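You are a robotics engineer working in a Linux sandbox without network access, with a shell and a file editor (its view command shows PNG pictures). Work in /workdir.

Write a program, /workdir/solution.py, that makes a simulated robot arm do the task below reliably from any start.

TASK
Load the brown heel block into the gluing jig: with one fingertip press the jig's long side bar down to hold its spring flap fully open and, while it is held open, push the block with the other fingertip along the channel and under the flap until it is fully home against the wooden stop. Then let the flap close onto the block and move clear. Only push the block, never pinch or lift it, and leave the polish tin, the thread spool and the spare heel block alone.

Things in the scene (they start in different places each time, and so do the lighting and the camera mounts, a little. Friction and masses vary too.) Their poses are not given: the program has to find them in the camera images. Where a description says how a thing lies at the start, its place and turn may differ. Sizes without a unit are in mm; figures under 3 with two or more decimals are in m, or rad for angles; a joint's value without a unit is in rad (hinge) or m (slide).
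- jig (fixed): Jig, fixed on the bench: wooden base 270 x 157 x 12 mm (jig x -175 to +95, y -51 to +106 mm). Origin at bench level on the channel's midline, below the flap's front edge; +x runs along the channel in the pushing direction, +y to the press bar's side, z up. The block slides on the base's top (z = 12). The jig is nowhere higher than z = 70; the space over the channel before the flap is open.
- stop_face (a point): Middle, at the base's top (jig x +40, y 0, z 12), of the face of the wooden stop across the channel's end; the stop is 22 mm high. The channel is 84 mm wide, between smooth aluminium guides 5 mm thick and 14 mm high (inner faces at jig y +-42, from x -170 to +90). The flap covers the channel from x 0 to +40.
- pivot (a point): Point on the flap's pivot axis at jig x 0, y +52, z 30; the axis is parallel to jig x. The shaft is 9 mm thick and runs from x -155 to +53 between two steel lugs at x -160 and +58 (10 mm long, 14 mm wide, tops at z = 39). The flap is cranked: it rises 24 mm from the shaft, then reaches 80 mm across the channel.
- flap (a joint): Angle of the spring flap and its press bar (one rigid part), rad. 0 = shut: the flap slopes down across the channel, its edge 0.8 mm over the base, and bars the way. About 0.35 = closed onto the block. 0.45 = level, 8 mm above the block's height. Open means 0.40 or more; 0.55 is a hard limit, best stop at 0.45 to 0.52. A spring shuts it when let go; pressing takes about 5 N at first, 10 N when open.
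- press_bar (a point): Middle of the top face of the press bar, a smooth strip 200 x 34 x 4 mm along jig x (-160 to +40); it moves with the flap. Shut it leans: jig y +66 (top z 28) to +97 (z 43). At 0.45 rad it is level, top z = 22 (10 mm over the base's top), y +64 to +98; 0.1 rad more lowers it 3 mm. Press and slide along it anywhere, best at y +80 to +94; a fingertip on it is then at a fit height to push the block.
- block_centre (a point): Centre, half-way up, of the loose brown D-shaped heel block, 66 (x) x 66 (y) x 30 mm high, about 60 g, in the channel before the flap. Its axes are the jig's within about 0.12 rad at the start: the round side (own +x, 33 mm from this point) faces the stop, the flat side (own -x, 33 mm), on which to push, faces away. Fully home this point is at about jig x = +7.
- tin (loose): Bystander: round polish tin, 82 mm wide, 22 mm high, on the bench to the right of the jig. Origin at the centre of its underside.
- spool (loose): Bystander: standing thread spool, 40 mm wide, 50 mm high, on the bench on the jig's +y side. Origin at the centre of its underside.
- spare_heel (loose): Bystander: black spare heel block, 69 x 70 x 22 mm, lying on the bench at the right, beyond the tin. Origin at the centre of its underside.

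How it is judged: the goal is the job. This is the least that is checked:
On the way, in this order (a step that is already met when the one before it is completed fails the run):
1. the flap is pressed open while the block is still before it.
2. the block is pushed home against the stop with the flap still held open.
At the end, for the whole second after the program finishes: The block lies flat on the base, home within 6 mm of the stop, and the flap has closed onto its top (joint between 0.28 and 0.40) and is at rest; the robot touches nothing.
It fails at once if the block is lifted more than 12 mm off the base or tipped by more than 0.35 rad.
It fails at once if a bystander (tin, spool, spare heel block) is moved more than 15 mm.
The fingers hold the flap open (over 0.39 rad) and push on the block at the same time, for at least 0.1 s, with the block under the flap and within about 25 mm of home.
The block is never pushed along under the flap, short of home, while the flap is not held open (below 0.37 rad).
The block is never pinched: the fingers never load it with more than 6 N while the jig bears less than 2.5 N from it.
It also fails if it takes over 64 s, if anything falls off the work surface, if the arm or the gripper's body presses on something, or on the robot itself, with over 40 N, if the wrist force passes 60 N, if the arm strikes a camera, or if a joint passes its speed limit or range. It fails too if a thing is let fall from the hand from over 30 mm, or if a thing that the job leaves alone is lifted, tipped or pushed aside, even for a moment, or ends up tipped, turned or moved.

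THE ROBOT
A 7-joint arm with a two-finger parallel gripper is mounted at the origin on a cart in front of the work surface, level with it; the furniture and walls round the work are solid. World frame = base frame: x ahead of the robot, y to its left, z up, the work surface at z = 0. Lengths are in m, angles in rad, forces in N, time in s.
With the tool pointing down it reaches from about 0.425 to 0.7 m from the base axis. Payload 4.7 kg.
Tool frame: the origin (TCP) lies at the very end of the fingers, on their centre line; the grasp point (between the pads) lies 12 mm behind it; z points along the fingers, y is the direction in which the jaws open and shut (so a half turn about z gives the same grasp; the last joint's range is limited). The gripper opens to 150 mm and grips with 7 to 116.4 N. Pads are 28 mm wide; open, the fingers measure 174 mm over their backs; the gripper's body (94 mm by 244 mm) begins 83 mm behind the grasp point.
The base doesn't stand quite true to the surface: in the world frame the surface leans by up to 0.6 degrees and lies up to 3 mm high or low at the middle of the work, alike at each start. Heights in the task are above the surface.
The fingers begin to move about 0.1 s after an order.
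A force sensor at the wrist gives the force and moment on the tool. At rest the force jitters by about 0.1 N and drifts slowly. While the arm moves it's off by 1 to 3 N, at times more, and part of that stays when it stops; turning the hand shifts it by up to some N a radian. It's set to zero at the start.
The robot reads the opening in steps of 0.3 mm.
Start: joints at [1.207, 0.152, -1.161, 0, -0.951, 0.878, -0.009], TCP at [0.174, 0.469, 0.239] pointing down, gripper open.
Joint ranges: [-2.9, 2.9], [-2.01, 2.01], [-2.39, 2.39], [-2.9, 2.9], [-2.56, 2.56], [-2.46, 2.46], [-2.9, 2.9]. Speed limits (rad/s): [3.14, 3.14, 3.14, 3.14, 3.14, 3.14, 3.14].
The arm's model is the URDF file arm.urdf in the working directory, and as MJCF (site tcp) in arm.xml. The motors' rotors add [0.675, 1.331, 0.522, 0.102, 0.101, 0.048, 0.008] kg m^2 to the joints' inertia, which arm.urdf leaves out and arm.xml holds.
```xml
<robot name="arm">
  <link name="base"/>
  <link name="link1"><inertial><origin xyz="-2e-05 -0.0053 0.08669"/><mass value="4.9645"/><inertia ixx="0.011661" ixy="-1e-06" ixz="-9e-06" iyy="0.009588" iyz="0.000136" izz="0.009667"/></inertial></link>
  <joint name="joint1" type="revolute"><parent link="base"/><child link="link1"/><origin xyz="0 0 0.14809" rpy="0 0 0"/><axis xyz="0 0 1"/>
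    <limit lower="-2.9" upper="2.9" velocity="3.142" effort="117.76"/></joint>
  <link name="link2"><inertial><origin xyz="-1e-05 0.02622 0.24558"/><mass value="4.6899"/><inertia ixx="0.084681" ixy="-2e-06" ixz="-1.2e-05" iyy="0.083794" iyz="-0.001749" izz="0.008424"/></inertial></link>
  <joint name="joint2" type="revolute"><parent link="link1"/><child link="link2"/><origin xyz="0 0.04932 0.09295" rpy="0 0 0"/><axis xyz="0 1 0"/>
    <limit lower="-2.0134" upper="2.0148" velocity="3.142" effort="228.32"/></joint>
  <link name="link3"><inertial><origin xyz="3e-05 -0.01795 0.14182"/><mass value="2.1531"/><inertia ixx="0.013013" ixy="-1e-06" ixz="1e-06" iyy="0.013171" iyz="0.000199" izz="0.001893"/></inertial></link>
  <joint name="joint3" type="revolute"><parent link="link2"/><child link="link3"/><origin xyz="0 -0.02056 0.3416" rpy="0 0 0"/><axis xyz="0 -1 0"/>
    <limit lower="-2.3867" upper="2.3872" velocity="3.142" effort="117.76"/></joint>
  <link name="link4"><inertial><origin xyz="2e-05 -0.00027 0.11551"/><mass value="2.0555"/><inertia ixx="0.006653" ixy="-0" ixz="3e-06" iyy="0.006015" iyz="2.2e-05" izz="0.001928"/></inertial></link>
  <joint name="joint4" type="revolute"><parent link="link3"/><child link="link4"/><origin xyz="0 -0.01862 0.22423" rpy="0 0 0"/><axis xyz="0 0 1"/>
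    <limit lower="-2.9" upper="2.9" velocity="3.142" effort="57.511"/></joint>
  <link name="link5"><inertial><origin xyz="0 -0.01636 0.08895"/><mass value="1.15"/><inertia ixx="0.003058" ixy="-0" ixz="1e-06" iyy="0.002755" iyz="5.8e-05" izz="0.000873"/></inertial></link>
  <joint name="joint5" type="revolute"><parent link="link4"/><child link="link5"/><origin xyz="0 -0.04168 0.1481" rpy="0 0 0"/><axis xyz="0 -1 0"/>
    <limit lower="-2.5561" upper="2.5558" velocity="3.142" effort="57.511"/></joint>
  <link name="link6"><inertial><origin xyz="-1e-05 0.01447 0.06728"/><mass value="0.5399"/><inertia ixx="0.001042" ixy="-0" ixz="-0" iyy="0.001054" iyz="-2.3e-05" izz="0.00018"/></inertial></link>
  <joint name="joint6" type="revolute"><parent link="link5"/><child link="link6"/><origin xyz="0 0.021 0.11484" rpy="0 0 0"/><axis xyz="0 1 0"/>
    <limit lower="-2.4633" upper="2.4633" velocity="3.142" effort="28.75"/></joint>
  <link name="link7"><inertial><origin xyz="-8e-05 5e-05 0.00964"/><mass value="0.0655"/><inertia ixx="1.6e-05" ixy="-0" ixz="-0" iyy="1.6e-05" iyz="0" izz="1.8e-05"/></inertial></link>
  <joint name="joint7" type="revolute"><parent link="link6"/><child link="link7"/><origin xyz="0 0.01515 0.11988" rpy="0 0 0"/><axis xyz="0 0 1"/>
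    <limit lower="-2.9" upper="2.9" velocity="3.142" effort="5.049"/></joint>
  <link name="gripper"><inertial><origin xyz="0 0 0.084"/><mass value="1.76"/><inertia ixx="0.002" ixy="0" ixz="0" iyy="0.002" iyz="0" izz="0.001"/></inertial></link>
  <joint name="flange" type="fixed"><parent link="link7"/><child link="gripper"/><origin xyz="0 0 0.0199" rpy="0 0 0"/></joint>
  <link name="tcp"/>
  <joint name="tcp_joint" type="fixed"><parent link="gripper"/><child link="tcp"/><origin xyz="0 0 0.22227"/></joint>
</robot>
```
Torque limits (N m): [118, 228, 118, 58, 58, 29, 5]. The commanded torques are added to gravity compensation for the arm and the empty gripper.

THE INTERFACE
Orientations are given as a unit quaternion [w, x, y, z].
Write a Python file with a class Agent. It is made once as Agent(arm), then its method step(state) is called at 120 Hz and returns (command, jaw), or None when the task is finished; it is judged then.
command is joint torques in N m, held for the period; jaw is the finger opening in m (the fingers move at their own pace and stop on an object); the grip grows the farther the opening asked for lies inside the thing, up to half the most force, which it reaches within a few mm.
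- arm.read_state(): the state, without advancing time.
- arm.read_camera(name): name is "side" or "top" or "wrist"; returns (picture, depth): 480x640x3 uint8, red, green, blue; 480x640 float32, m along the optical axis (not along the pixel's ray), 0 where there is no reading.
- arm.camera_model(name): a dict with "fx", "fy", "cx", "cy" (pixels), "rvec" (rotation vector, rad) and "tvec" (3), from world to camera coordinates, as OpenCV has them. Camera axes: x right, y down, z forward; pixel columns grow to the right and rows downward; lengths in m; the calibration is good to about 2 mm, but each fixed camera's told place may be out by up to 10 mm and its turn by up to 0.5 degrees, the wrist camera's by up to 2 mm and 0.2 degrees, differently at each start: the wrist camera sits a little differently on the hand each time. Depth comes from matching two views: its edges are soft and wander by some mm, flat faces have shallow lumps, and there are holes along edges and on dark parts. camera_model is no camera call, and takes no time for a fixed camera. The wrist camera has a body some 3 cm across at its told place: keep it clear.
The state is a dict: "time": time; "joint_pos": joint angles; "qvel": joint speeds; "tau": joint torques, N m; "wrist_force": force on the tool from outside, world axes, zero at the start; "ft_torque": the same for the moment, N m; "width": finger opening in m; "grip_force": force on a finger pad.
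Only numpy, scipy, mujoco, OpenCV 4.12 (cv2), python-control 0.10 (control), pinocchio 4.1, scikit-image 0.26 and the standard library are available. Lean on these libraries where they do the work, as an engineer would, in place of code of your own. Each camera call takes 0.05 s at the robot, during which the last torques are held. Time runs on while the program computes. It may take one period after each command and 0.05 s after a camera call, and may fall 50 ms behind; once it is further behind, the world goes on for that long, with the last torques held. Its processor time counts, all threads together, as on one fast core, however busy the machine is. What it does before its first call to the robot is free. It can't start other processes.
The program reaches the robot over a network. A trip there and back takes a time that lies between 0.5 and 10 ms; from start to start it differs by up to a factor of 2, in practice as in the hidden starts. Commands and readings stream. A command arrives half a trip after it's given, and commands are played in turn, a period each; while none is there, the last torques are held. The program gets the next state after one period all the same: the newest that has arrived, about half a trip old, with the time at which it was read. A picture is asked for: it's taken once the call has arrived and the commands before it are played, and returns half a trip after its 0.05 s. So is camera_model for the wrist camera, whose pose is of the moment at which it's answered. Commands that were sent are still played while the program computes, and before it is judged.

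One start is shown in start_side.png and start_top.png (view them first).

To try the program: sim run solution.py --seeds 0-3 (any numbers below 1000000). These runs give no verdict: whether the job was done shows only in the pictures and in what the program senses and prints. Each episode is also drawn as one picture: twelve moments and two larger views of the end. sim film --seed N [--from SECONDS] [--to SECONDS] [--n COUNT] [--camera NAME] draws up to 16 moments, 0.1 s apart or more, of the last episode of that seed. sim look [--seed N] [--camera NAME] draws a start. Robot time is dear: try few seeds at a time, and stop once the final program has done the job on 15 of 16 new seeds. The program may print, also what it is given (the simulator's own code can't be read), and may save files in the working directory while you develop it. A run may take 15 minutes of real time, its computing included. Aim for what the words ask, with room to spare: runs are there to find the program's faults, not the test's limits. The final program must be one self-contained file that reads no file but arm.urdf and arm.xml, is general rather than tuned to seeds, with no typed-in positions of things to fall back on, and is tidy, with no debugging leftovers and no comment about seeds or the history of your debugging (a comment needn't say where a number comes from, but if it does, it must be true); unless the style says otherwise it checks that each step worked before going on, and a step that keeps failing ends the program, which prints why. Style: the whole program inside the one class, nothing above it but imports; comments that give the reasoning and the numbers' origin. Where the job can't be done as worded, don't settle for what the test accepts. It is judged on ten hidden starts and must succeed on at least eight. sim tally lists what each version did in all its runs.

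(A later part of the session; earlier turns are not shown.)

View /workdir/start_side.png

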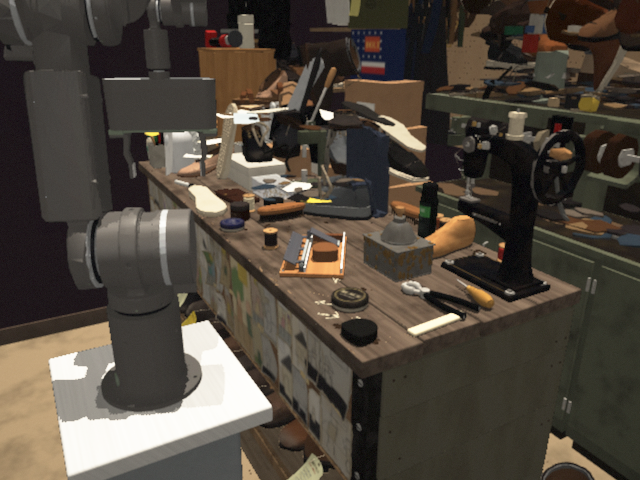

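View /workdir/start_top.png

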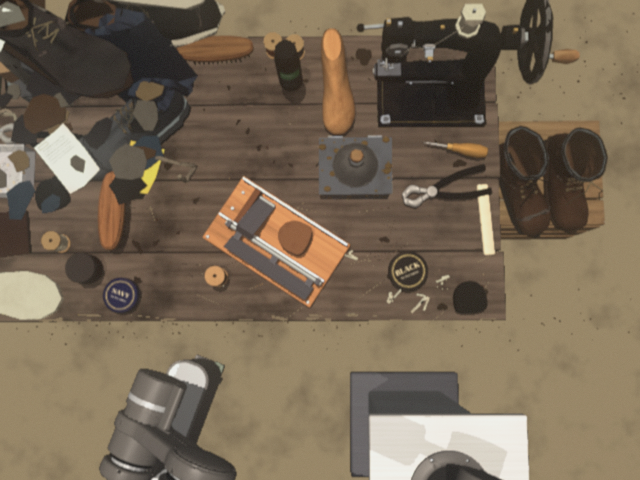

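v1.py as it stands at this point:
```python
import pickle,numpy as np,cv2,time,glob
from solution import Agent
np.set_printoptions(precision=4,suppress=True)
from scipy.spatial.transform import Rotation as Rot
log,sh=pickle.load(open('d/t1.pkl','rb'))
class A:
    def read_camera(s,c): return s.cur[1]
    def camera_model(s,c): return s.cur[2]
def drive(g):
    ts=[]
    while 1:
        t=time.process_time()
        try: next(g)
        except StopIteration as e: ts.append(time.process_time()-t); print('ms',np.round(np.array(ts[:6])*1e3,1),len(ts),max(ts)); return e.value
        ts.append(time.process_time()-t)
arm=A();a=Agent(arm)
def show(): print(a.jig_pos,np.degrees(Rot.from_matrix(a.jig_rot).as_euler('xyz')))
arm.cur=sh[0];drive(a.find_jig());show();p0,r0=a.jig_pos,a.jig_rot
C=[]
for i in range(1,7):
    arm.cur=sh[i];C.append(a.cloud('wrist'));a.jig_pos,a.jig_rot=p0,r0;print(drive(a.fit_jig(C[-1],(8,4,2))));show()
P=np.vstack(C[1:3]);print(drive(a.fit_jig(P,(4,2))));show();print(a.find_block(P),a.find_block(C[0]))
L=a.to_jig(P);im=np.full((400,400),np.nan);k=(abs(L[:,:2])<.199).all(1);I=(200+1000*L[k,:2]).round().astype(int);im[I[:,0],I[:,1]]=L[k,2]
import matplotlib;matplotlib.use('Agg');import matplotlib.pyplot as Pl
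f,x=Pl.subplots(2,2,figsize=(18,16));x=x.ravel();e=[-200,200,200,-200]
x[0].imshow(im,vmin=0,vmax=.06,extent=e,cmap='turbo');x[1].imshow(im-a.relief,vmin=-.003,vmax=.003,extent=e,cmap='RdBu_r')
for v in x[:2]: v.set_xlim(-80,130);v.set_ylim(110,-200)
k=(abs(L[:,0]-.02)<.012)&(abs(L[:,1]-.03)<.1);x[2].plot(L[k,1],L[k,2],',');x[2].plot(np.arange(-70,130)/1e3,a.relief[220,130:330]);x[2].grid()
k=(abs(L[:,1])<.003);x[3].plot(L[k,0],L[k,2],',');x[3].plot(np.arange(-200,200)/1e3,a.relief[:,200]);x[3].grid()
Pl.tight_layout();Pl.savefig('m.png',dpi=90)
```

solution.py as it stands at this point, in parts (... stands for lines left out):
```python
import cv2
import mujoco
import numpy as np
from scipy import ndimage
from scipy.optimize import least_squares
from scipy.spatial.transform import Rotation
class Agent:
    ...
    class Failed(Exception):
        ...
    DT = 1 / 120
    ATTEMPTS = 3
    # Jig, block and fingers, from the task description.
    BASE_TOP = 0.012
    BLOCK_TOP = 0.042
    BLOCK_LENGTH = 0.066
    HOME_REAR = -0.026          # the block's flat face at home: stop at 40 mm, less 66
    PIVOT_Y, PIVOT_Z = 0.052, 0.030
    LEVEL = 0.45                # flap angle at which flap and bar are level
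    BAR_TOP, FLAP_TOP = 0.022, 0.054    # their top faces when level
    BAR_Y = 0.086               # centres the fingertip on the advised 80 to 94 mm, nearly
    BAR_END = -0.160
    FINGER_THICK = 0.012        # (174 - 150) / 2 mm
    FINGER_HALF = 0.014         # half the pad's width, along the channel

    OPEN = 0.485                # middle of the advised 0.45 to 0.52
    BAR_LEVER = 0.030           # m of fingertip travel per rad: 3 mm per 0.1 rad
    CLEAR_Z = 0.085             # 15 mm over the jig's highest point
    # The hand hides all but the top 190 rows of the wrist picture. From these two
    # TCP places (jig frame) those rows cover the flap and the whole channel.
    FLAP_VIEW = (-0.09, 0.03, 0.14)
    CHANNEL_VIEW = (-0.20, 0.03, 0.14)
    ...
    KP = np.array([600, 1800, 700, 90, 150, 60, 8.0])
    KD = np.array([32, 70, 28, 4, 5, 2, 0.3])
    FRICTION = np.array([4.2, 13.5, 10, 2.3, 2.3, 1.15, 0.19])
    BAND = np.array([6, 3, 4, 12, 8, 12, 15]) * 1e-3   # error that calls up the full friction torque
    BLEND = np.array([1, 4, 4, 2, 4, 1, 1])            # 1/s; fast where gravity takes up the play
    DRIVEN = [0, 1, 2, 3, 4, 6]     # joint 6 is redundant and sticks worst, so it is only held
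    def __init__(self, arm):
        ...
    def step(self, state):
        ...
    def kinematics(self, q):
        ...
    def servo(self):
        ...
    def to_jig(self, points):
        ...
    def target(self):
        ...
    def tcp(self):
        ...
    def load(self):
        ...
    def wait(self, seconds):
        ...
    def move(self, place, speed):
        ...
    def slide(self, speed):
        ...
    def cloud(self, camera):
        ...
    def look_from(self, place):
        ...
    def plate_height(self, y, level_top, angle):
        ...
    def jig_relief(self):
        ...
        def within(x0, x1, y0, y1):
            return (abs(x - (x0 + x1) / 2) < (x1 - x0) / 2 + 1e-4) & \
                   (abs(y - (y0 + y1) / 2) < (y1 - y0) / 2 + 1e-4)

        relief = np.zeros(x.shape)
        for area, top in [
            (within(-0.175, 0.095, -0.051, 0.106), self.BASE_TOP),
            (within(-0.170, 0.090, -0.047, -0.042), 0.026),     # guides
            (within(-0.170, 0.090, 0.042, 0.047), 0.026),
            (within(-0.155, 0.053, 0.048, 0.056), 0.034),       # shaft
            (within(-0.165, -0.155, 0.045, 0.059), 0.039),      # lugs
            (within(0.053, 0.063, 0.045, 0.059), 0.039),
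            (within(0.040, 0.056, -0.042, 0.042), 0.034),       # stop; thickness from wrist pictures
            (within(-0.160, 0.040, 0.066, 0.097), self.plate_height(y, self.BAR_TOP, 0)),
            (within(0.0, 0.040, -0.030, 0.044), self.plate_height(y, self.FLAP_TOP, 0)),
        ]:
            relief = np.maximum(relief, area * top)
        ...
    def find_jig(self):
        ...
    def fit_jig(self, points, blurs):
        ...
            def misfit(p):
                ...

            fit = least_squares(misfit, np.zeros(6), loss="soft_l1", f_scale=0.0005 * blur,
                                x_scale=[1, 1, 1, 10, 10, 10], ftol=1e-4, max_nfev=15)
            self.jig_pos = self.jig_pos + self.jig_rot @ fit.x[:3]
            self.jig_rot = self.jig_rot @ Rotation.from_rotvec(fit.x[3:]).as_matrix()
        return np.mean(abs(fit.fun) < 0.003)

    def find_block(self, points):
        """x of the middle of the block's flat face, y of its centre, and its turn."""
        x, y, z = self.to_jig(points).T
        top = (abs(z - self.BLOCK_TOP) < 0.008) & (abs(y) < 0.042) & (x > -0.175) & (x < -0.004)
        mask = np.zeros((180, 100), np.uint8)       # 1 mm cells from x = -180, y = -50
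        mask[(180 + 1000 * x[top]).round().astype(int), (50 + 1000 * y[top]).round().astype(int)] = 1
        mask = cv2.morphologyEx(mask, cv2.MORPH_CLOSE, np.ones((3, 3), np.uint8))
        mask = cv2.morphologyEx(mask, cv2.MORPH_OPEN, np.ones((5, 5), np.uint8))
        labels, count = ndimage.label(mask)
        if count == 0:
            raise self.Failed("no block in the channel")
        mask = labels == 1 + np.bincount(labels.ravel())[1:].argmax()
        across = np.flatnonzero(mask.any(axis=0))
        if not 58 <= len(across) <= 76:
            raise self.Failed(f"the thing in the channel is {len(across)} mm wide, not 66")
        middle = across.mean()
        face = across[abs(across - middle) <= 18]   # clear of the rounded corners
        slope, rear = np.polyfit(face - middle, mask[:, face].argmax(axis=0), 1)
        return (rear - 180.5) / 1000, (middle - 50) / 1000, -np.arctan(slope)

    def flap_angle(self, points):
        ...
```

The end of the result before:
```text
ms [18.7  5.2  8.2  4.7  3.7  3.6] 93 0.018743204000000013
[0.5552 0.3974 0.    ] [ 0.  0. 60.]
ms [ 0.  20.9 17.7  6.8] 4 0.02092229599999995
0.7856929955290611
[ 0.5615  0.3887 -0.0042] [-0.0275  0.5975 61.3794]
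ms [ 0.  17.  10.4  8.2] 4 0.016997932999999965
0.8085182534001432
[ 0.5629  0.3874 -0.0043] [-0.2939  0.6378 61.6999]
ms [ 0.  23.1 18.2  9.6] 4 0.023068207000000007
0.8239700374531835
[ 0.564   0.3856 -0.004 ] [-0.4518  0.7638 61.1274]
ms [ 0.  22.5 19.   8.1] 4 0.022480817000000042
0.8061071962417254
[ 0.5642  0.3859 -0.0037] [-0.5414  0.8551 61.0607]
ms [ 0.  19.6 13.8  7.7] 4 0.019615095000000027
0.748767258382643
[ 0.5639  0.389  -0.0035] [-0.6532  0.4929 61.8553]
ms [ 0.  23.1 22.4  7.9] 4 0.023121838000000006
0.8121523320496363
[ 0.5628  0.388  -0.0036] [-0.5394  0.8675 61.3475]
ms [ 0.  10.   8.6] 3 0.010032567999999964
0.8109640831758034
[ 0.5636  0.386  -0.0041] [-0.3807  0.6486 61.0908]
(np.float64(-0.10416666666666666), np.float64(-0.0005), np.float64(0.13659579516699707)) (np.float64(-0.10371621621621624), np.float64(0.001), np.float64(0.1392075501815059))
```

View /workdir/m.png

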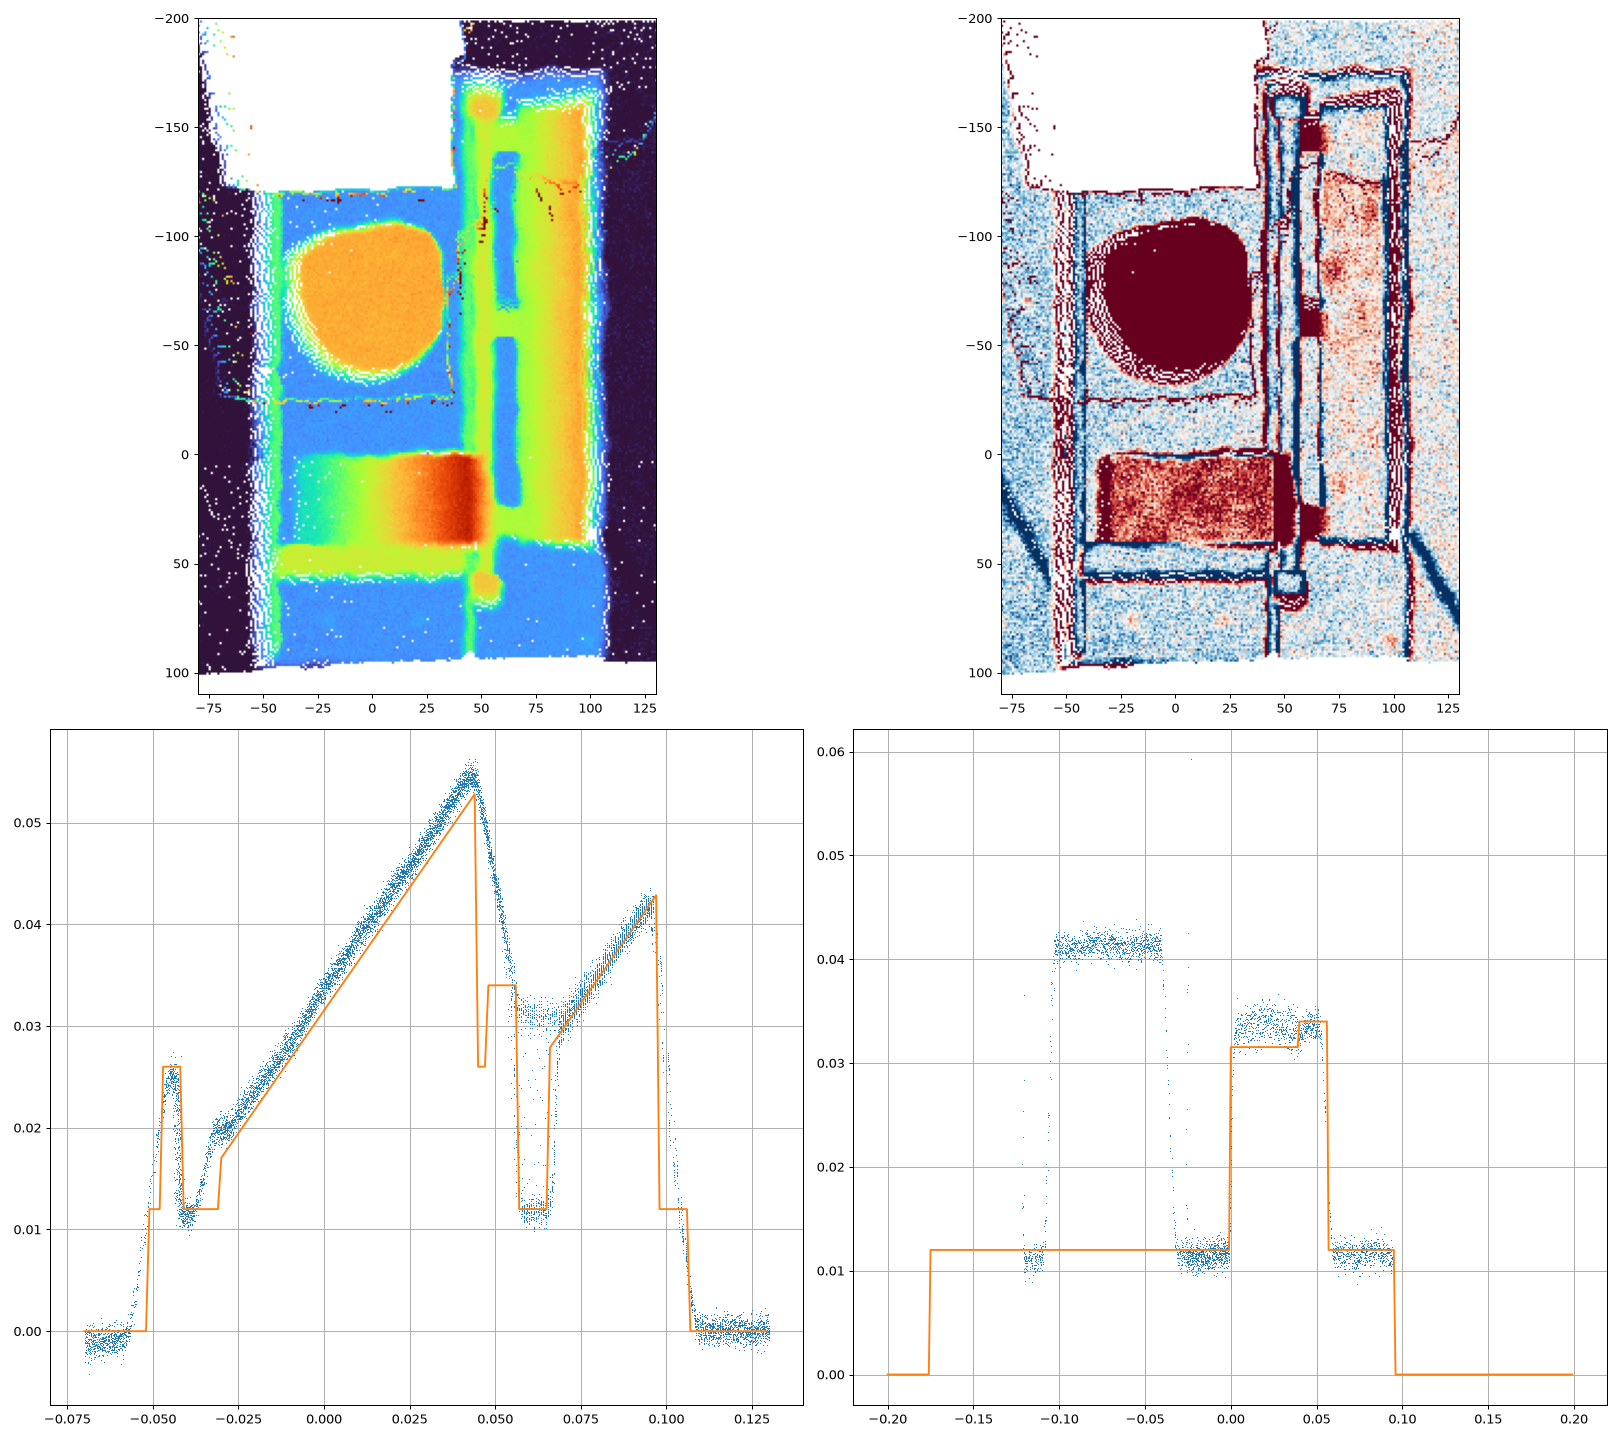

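```bash
cd /workdir; python3 - <<'E'
s=open('solution.py').read()
s=s.replace("    BAR_TOP, FLAP_TOP = 0.022, 0.054    # their top faces when level\n","    BAR_TOP = 0.022             # the bar's top face when level\n")
s=s.replace("    OPEN = 0.485","    FLAP_TOP = 0.056            # the flap's top face when level, measured in wrist pictures\n    OPEN = 0.485")
s=s.replace("""self.plate_height(y, self.FLAP_TOP, 0)),
""","""self.plate_height(y, self.FLAP_TOP, 0)),
            (within(0.0, 0.040, 0.044, 0.056), 0.055 - 1.8 * (y - 0.044)),  # crank, likewise
""")
s=s.replace("""    def find_block(""",'''    def level_jig(self, points):
        """Set the jig's height and lean from flat faces alone: soft edges bias fit_jig's."""
        x, y, z = self.to_jig(points[::10]).T
        channel = (abs(y) < 0.035) & (abs(x + 0.04) < 0.128)
        bench = (abs(y - 0.0275) > 0.09) & (abs(y - 0.0275) < 0.15)
        rise = z - channel * self.BASE_TOP
        flat = (channel | bench) & (abs(rise) < 0.004)
        terms = np.c_[x, y, np.ones(len(x))][flat]
        a, b, c = least_squares(lambda p: terms @ p - rise[flat], np.zeros(3), lambda p: terms,
                                loss="soft_l1", f_scale=0.0005).x
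        self.jig_pos = self.jig_pos + self.jig_rot[:, 2] * c
        self.jig_rot = self.jig_rot @ Rotation.from_rotvec([b, -a, 0]).as_matrix()

    def find_block(''')
s+='''
    # -------------------------------------------------------------------- job

    def survey(self):
        """Find the jig to about a millimetre; returns the wrist points, block included."""
        for _ in range(self.ATTEMPTS):
            try:
                yield from self.find_jig()
                points = yield from self.look_from(self.FLAP_VIEW)
                yield from self.fit_jig(points, (8, 4, 2))
                points = np.r_[points, (yield from self.look_from(self.CHANNEL_VIEW))]
                share = yield from self.fit_jig(points, (4, 2))
                if share < 0.65:        # a good fit explains about 0.8; the rest is edges
                    raise self.Failed(f"the jig's shape explains only {share:.0%} of the wrist points")
                self.level_jig(points)
                return points
            except self.Failed as error:
                fault = error
        raise fault

    def press(self, block):
        """Set one fingertip down behind the block and press the bar with the other."""
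        rear, centre, turn = block
        # The finger's edge, 12 mm broad, squares a turned block if it spans both the
        # middle of the face and the block's centre, so aim half-way between them.
        push_y = centre - 0.25 * self.BLOCK_LENGTH * np.sin(turn)
        self.jaw = self.BAR_Y - push_y - self.FINGER_THICK
        # The gear play lets the hand wander some 5 mm; leave 14 behind the block.
        x, y = rear - self.FINGER_HALF - 0.014, (self.BAR_Y + push_y) / 2
        if x < self.BAR_END:
            raise self.Failed("the block lies too far back to reach it from the press bar")
        yield from self.move([x, y, self.CLEAR_Z], 0.08)
        yield from self.move([x, y, 0.050], 0.04)       # the shut bar's edge is at 43 mm
        yield from self.wait(0.4)
        if abs(self.state["width"] - self.jaw) > 0.002:
            raise self.Failed("the jaws did not reach their opening")
        self.unloaded = self.load()
        # Stop 1 mm short of level: the height is good to 2 or 3 mm only until the
        # flap's angle has been seen, and the hard limit is 3 mm below level.
        for _ in self.move([x, y, self.BAR_TOP + 0.001], 0.011):
            if self.pressing() > 22:        # about twice what the spring takes
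                raise self.Failed("the hand met something hard on the way down")
            yield
        yield from self.trim_flap()

    def pressing(self):
        return self.load()[2] - self.unloaded[2]

    def trim_flap(self):
        """Look at the flap and correct the hand's height until it is well open."""
        for _ in range(5):
            yield from self.wait(0.4)
            angle = self.flap_angle(self.cloud("wrist"))
            print(f"flap at {angle:.3f} rad under {self.pressing():.1f} N")
            if abs(angle - self.OPEN) < 0.02:
                return
            if angle < 0.2:
                raise self.Failed("the fingertip is not on the press bar")
            yield from self.move(self.target() + [0, 0, (angle - self.OPEN) * self.BAR_LEVER], 0.004)
        raise self.Failed(f"the flap does not settle open ({angle:.2f} rad)")

    def check_held(self, holding):
        if self.pressing() < 0.5 * holding:
            raise self.Failed("the fingertip lost the press bar")

    def advance(self, x):
        """Slide along the bar to x, pushing the block if it is in the way."""
        holding = self.pressing()
        for _ in self.move(np.r_[x, self.target()[1:]], 0.018):
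            self.check_held(holding)
            if self.unloaded[0] - self.load()[0] > 12:      # far above bar and block friction
                raise self.Failed("the block jams in the channel")
            yield

    def push(self):
        """Push the block under the open flap until the stop is felt."""
        home = self.HOME_REAR - self.FINGER_HALF
        # With the block's nose 6 mm before the flap, the flap itself has come into
        # view: make sure of its angle before going under.
        gate = -0.006 - self.BLOCK_LENGTH - self.FINGER_HALF
        if self.target()[0] < gate - 0.005:
            yield from self.advance(gate)
            yield from self.trim_flap()

        # The force reading is off by some N while the arm moves, so the stop is felt
        # as a rise over the drag of the same steady stroke.
        holding, speed, drags = self.pressing(), 0.0, []
        while True:
            gap = home - self.tcp()[0]
            speed += np.clip((0.015 if gap > 0.015 else 0.007) - speed, -0.03 * self.DT, 0.03 * self.DT)
            self.slide(speed)
            yield
            self.check_held(holding)
            drag = self.unloaded[0] - self.load()[0]
            if gap > 0.008 or not drags:
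                drags.append(drag)
            if drag > np.median(drags[-120:]) + 4 and gap < 0.008:
                break
            if drag > 12:
                raise self.Failed(f"the block jams {1e3 * gap:.0f} mm short of home")
            if self.target()[0] > home + 0.015:
                raise self.Failed("the stop was not felt")
        while speed > 0:
            speed -= 0.06 * self.DT
            self.slide(speed)
            yield
        yield from self.wait(0.3)
        angle = self.flap_angle(self.cloud("wrist"))
        print(f"stop felt {1e3 * gap:+.1f} mm from where it was expected, flap at {angle:.3f} rad")
        if angle < 0.40:
            raise self.Failed("the flap was not open when the block came home")

    def release(self):
        """Back off the block, so as not to drag it up, and let the flap down gently."""
        x, y, z = self.target()
        if z < self.BLOCK_TOP:
            x = min(x, self.tcp()[0]) - 0.008
            yield from self.move([x, y, z], 0.01)
            yield from self.move([x, y, 0.048], 0.012)
        yield from self.move([x, y, max(z, self.CLEAR_Z)], 0.05)

    def inspect(self):
        """Check from above that the block is home and the flap rests on it."""
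        points = yield from self.look_from(self.FLAP_VIEW)
        short, angle = self.HOME_REAR - self.find_block(points)[0], self.flap_angle(points)
        print(f"block {1e3 * short:+.1f} mm short of home, flap at {angle:.3f} rad")
        if short > 0.004 or not 0.28 < angle < 0.40:
            raise self.Failed("the block is not clamped at home")

    def run(self):
        try:
            points = yield from self.survey()
            for attempt in range(self.ATTEMPTS):
                try:
                    if attempt:
                        points = yield from self.look_from(self.FLAP_VIEW)
                        points = np.r_[points, (yield from self.look_from(self.CHANNEL_VIEW))]
                    yield from self.press(self.find_block(points))
                    yield from self.push()
                    yield from self.release()
                    yield from self.inspect()
                    print("Done: the block is home and the flap is closed on it.")
                    return
                except self.Failed as error:
                    print(f"Attempt {attempt + 1} failed: {error}.")
                    yield from self.release()
                if self.state["time"] > 36:     # another attempt would overrun the 64 s
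                    break
            raise self.Failed("the block could not be loaded")
        except self.Failed as error:
            print(f"Giving up: {error}.")
'''
open('solution.py','w').write(s)
v=open('v1.py').read().replace("(8,4,2))));show()","(8,4,2))));a.level_jig(C[-1]);show()").replace("(4,2))));show()","(4,2))));a.level_jig(P);show()")
open('v1.py','w').write(v)
E
OMP_NUM_THREADS=1 python3 v1.py | grep -v ms
cat > dbg_tail.py <<'E'

import pickle,time as _t
_A=Agent
class Agent(_A):
    def __init__(s,arm):
        super().__init__(arm); s.log=[]; s.sh=[]
    def cloud(s,c):
        p=super().cloud(c); s.sh.append((c,p.astype('f4'),s.state,s.jig_pos,s.jig_rot)); return p
    def find_block(s,p):
        r=super().find_block(p); print('block',np.round(r,4),'jig',s.jig_pos.round(4),np.degrees(Rotation.from_matrix(s.jig_rot).as_euler('xyz')).round(2)); return r
    def step(s,st):
        r=super().step(st)
        if r is None:
            f=f'/workdir/d/r_{_t.time():.2f}.pkl'; print(f,s.friction.round(2)); pickle.dump((s.log,s.sh,s.jig_pos,s.jig_rot),open(f,'wb'))
        else:
            p,R,_=s.kinematics(st['joint_pos']); s.log.append(dict(st,p=s.pos,pm=p,re=Rotation.from_matrix(R@s.rot.T).as_rotvec(),F=s.force.copy(),qd=s.q_ref,cmd=r[0]))
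        return r
E
cat > pr.py <<'E'
import pickle,glob,sys,numpy as np,matplotlib;matplotlib.use('Agg');import matplotlib.pyplot as P
fs=sorted(glob.glob('d/r_*'))[-int(sys.argv[1]):]
f,a=P.subplots(4,len(fs),figsize=(20,14),squeeze=False)
for i,n in enumerate(fs):
    log,sh,p,R=pickle.load(open(n,'rb'));L={k:np.array([l[k] for l in log]) for k in log[0]};t=L['time']
    a[0,i].plot(t,(L['pm']-p)@R*1e3);a[0,i].set_ylim(-150,100);a[1,i].plot(t,(L['pm']-L['p'])@R*1e3);a[1,i].set_ylim(-7,7);a[2,i].plot(t,L['F']@R);a[3,i].plot(t,L['re']@R*1e3)
for x in a.ravel(): x.grid()
P.tight_layout();P.savefig('m.png',dpi=95)
E
cat solution.py dbg_tail.py > dbg.py; sim run dbg.py --seeds 1; python3 pr.py 1
```

View /workdir/m.png

```text
[0.5552 0.3974 0.    ] [ 0.  0. 60.]
0.8262812872467223
[ 0.5616  0.3887 -0.0048] [-0.0594  0.5606 61.3718]
0.8093189964157707
[ 0.5629  0.3874 -0.0048] [-0.0743  0.5705 61.6883]
0.8540641836495666
[ 0.564   0.3858 -0.0048] [-0.0485  0.5593 61.2097]
0.8393505661183508
[ 0.5641  0.3861 -0.0047] [-0.1109  0.5843 61.1393]
0.763631877621515
[ 0.5638  0.389  -0.0047] [-0.0587  0.5386 61.89  ]
0.8456433311924642
[ 0.5627  0.3881 -0.0046] [-0.0501  0.5584 61.4303]
0.8317554774141196
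[ 0.5636  0.3861 -0.0048] [-0.0652  0.5743 61.1265]
(np.float64(-0.10439189189189194), np.float64(0.0), np.float64(0.13292421466086052)) (np.float64(-0.10391666666666666), np.float64(0.0005), np.float64(0.12660364077493869))
seed 1: ran (27.85 s, 0.21 s of it while the program computed)
  peaks (forces smoothed over 0.04 s; joint_speed as a share of its limit): {'wrist_N': 14.57, 'joint_speed': 0.21}
  printed:
    block [-0.1051 -0.0015  0.1469] jig [ 0.5626  0.3881 -0.0047] [-6.000e-02  5.100e-01  6.164e+01]
    flap at 0.439 rad under 7.4 N
    flap at 0.478 rad under 8.7 N
    flap at 0.482 rad under 9.1 N
    stop felt -4.4 mm from where it was expected, flap at 0.498 rad
    block [-0.0259  0.0065  0.3006] jig [ 0.5626  0.3881 -0.0047] [-6.000e-02  5.100e-01  6.164e+01]
    block -0.1 mm short of home, flap at 0.316 rad
    Done: the block is home and the flap is closed on it.
    /workdir/d/r_1799220386.70.pkl [ 4.37 13.58 10.53  2.33  2.77  1.15  0.23]
seed 1 drawn, picture: /workdir/pics/film_5_1.png
1 run
```

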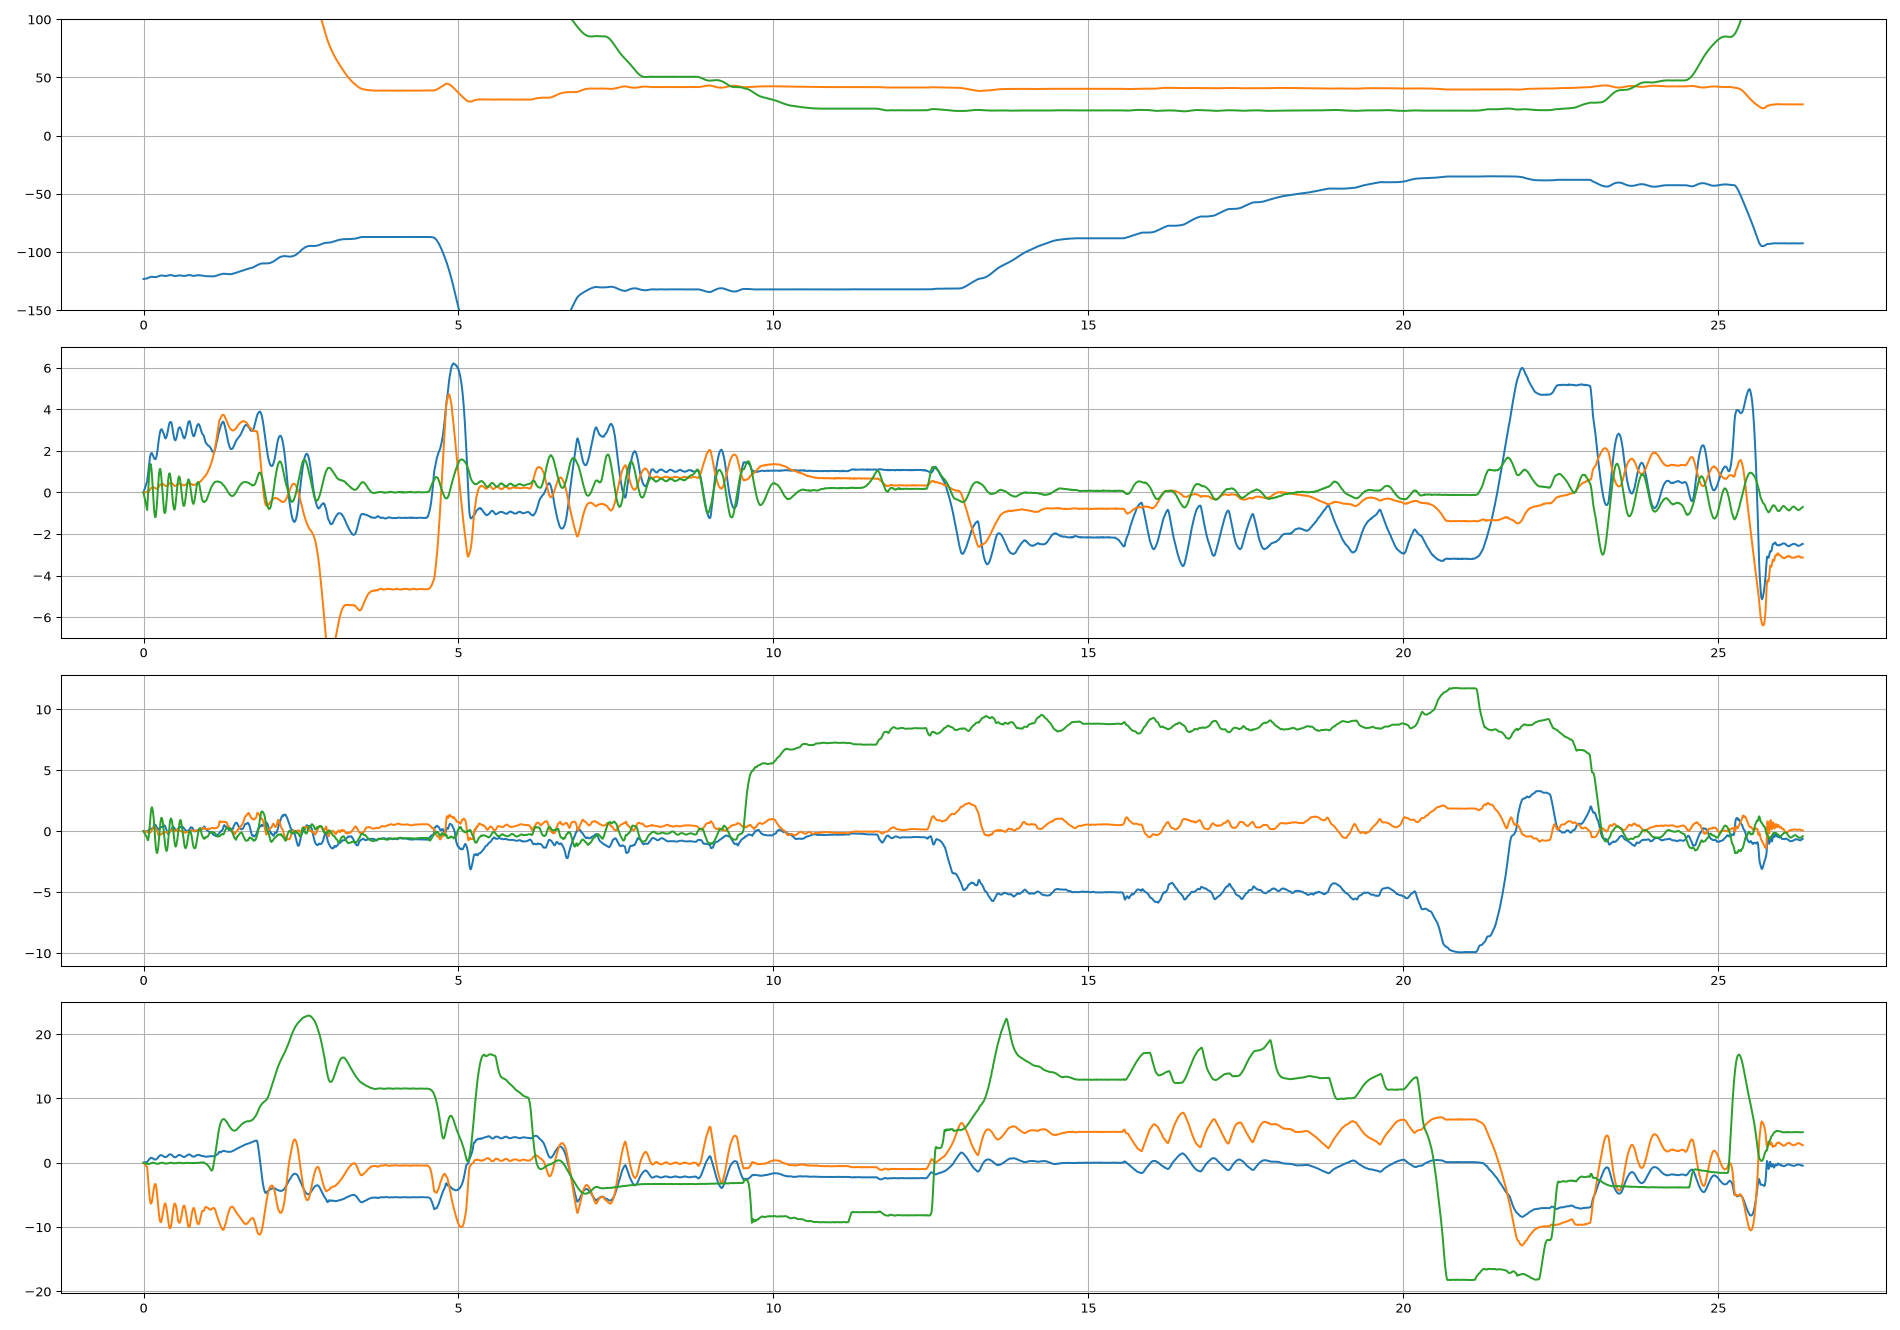

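View /workdir/pics/film_5_1.png

```bash
cd /workdir; sim film --seed 1 --from 11 --to 26 --n 12 --camera wrist; cat > ps.py <<'E'
import pickle,glob,sys,numpy as np,matplotlib;matplotlib.use('Agg');import matplotlib.pyplot as P
n=sorted(glob.glob('d/r_*'))[-int(sys.argv[1])]
log,sh,p,R=pickle.load(open(n,'rb'));sh=[sh[2]]+sh[-4:]
f,a=P.subplots(3,len(sh),figsize=(22,14))
for i,s in enumerate(sh):
    L=(s[1]-p)@R*1e3;k=(L[:,0]>-170)&(L[:,0]<70)&(L[:,1]>-60)&(L[:,1]<120);L=L[k]
    a[0,i].scatter(L[:,1],L[:,0],c=L[:,2],s=1,cmap='turbo',vmin=0,vmax=65);a[0,i].set_aspect(1);a[0,i].grid()
    k=(L[:,0]>6)&(L[:,0]<34);a[1,i].plot(L[k,1],L[k,2],',');a[1,i].grid();a[1,i].set_ylim(0,70)
    k2=abs(L[:,1]-5)<8;a[2,i].plot(L[k2,0],L[k2,2],',');a[2,i].grid();a[2,i].set_ylim(0,70)
    k&=(L[:,1]>-22)&(L[:,1]<40)
    if k.sum()>300:
        c=np.polyfit(L[k,1]-52,L[k,2],1);print('slope angle',.45-np.arctan(c[0]),'top',30+(c[1]-30)*np.cos(np.arctan(c[0])))
P.tight_layout();P.savefig('m.png',dpi=88)
E
python3 ps.py 1
```

View /workdir/m.png

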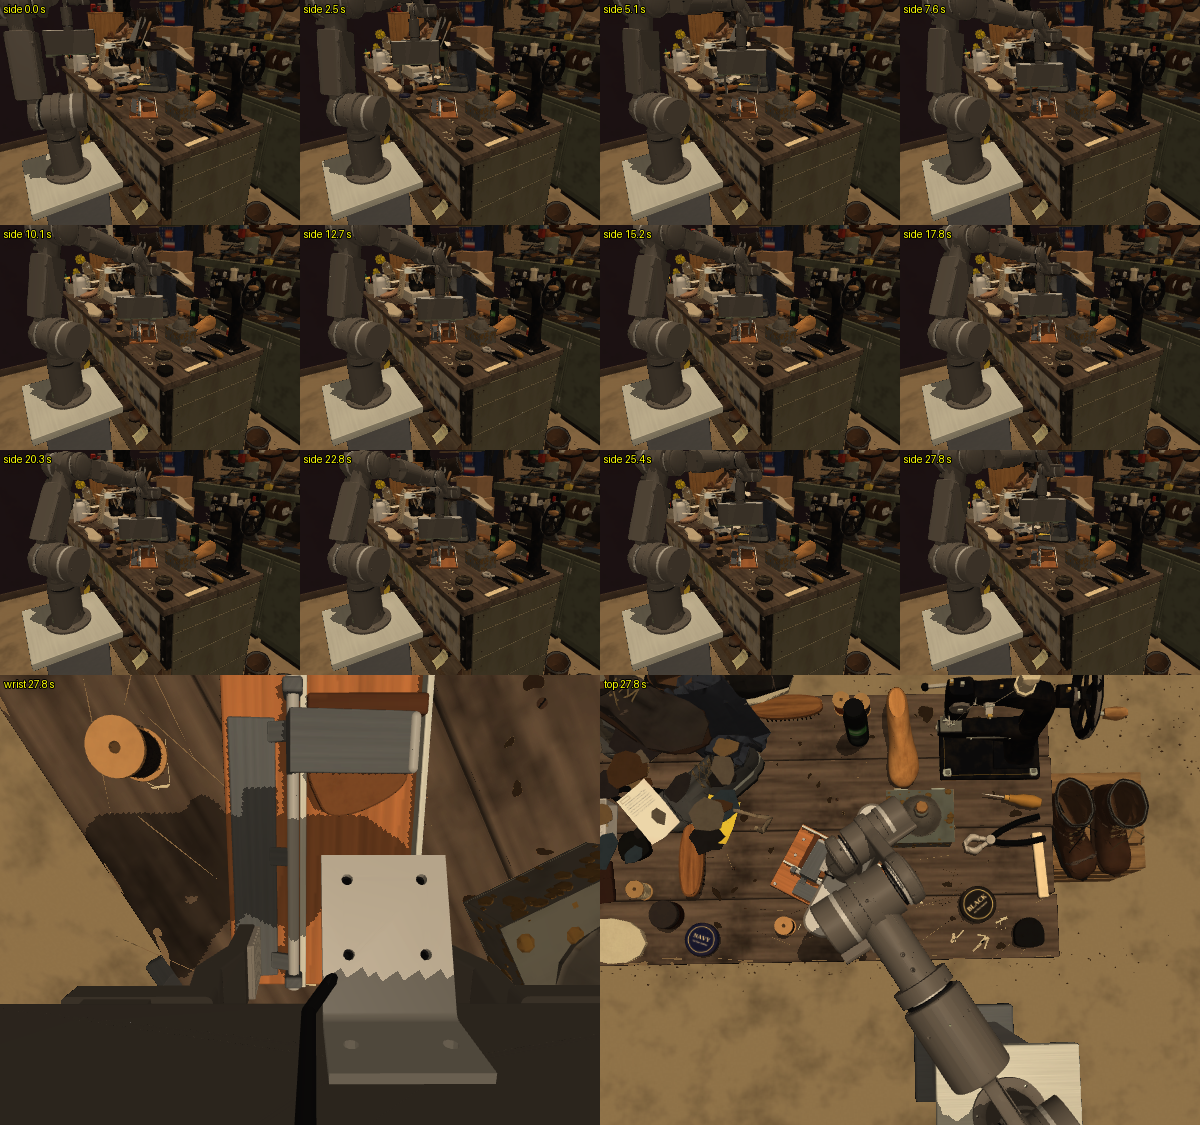

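```text
picture: /workdir/pics/part_0_1.png
slope angle 0.48501481141771347 top 56.07396756030503
slope angle 0.47997540789763277 top 57.6065738922245
slope angle 0.3169267505688693 top 55.95203293543223
```

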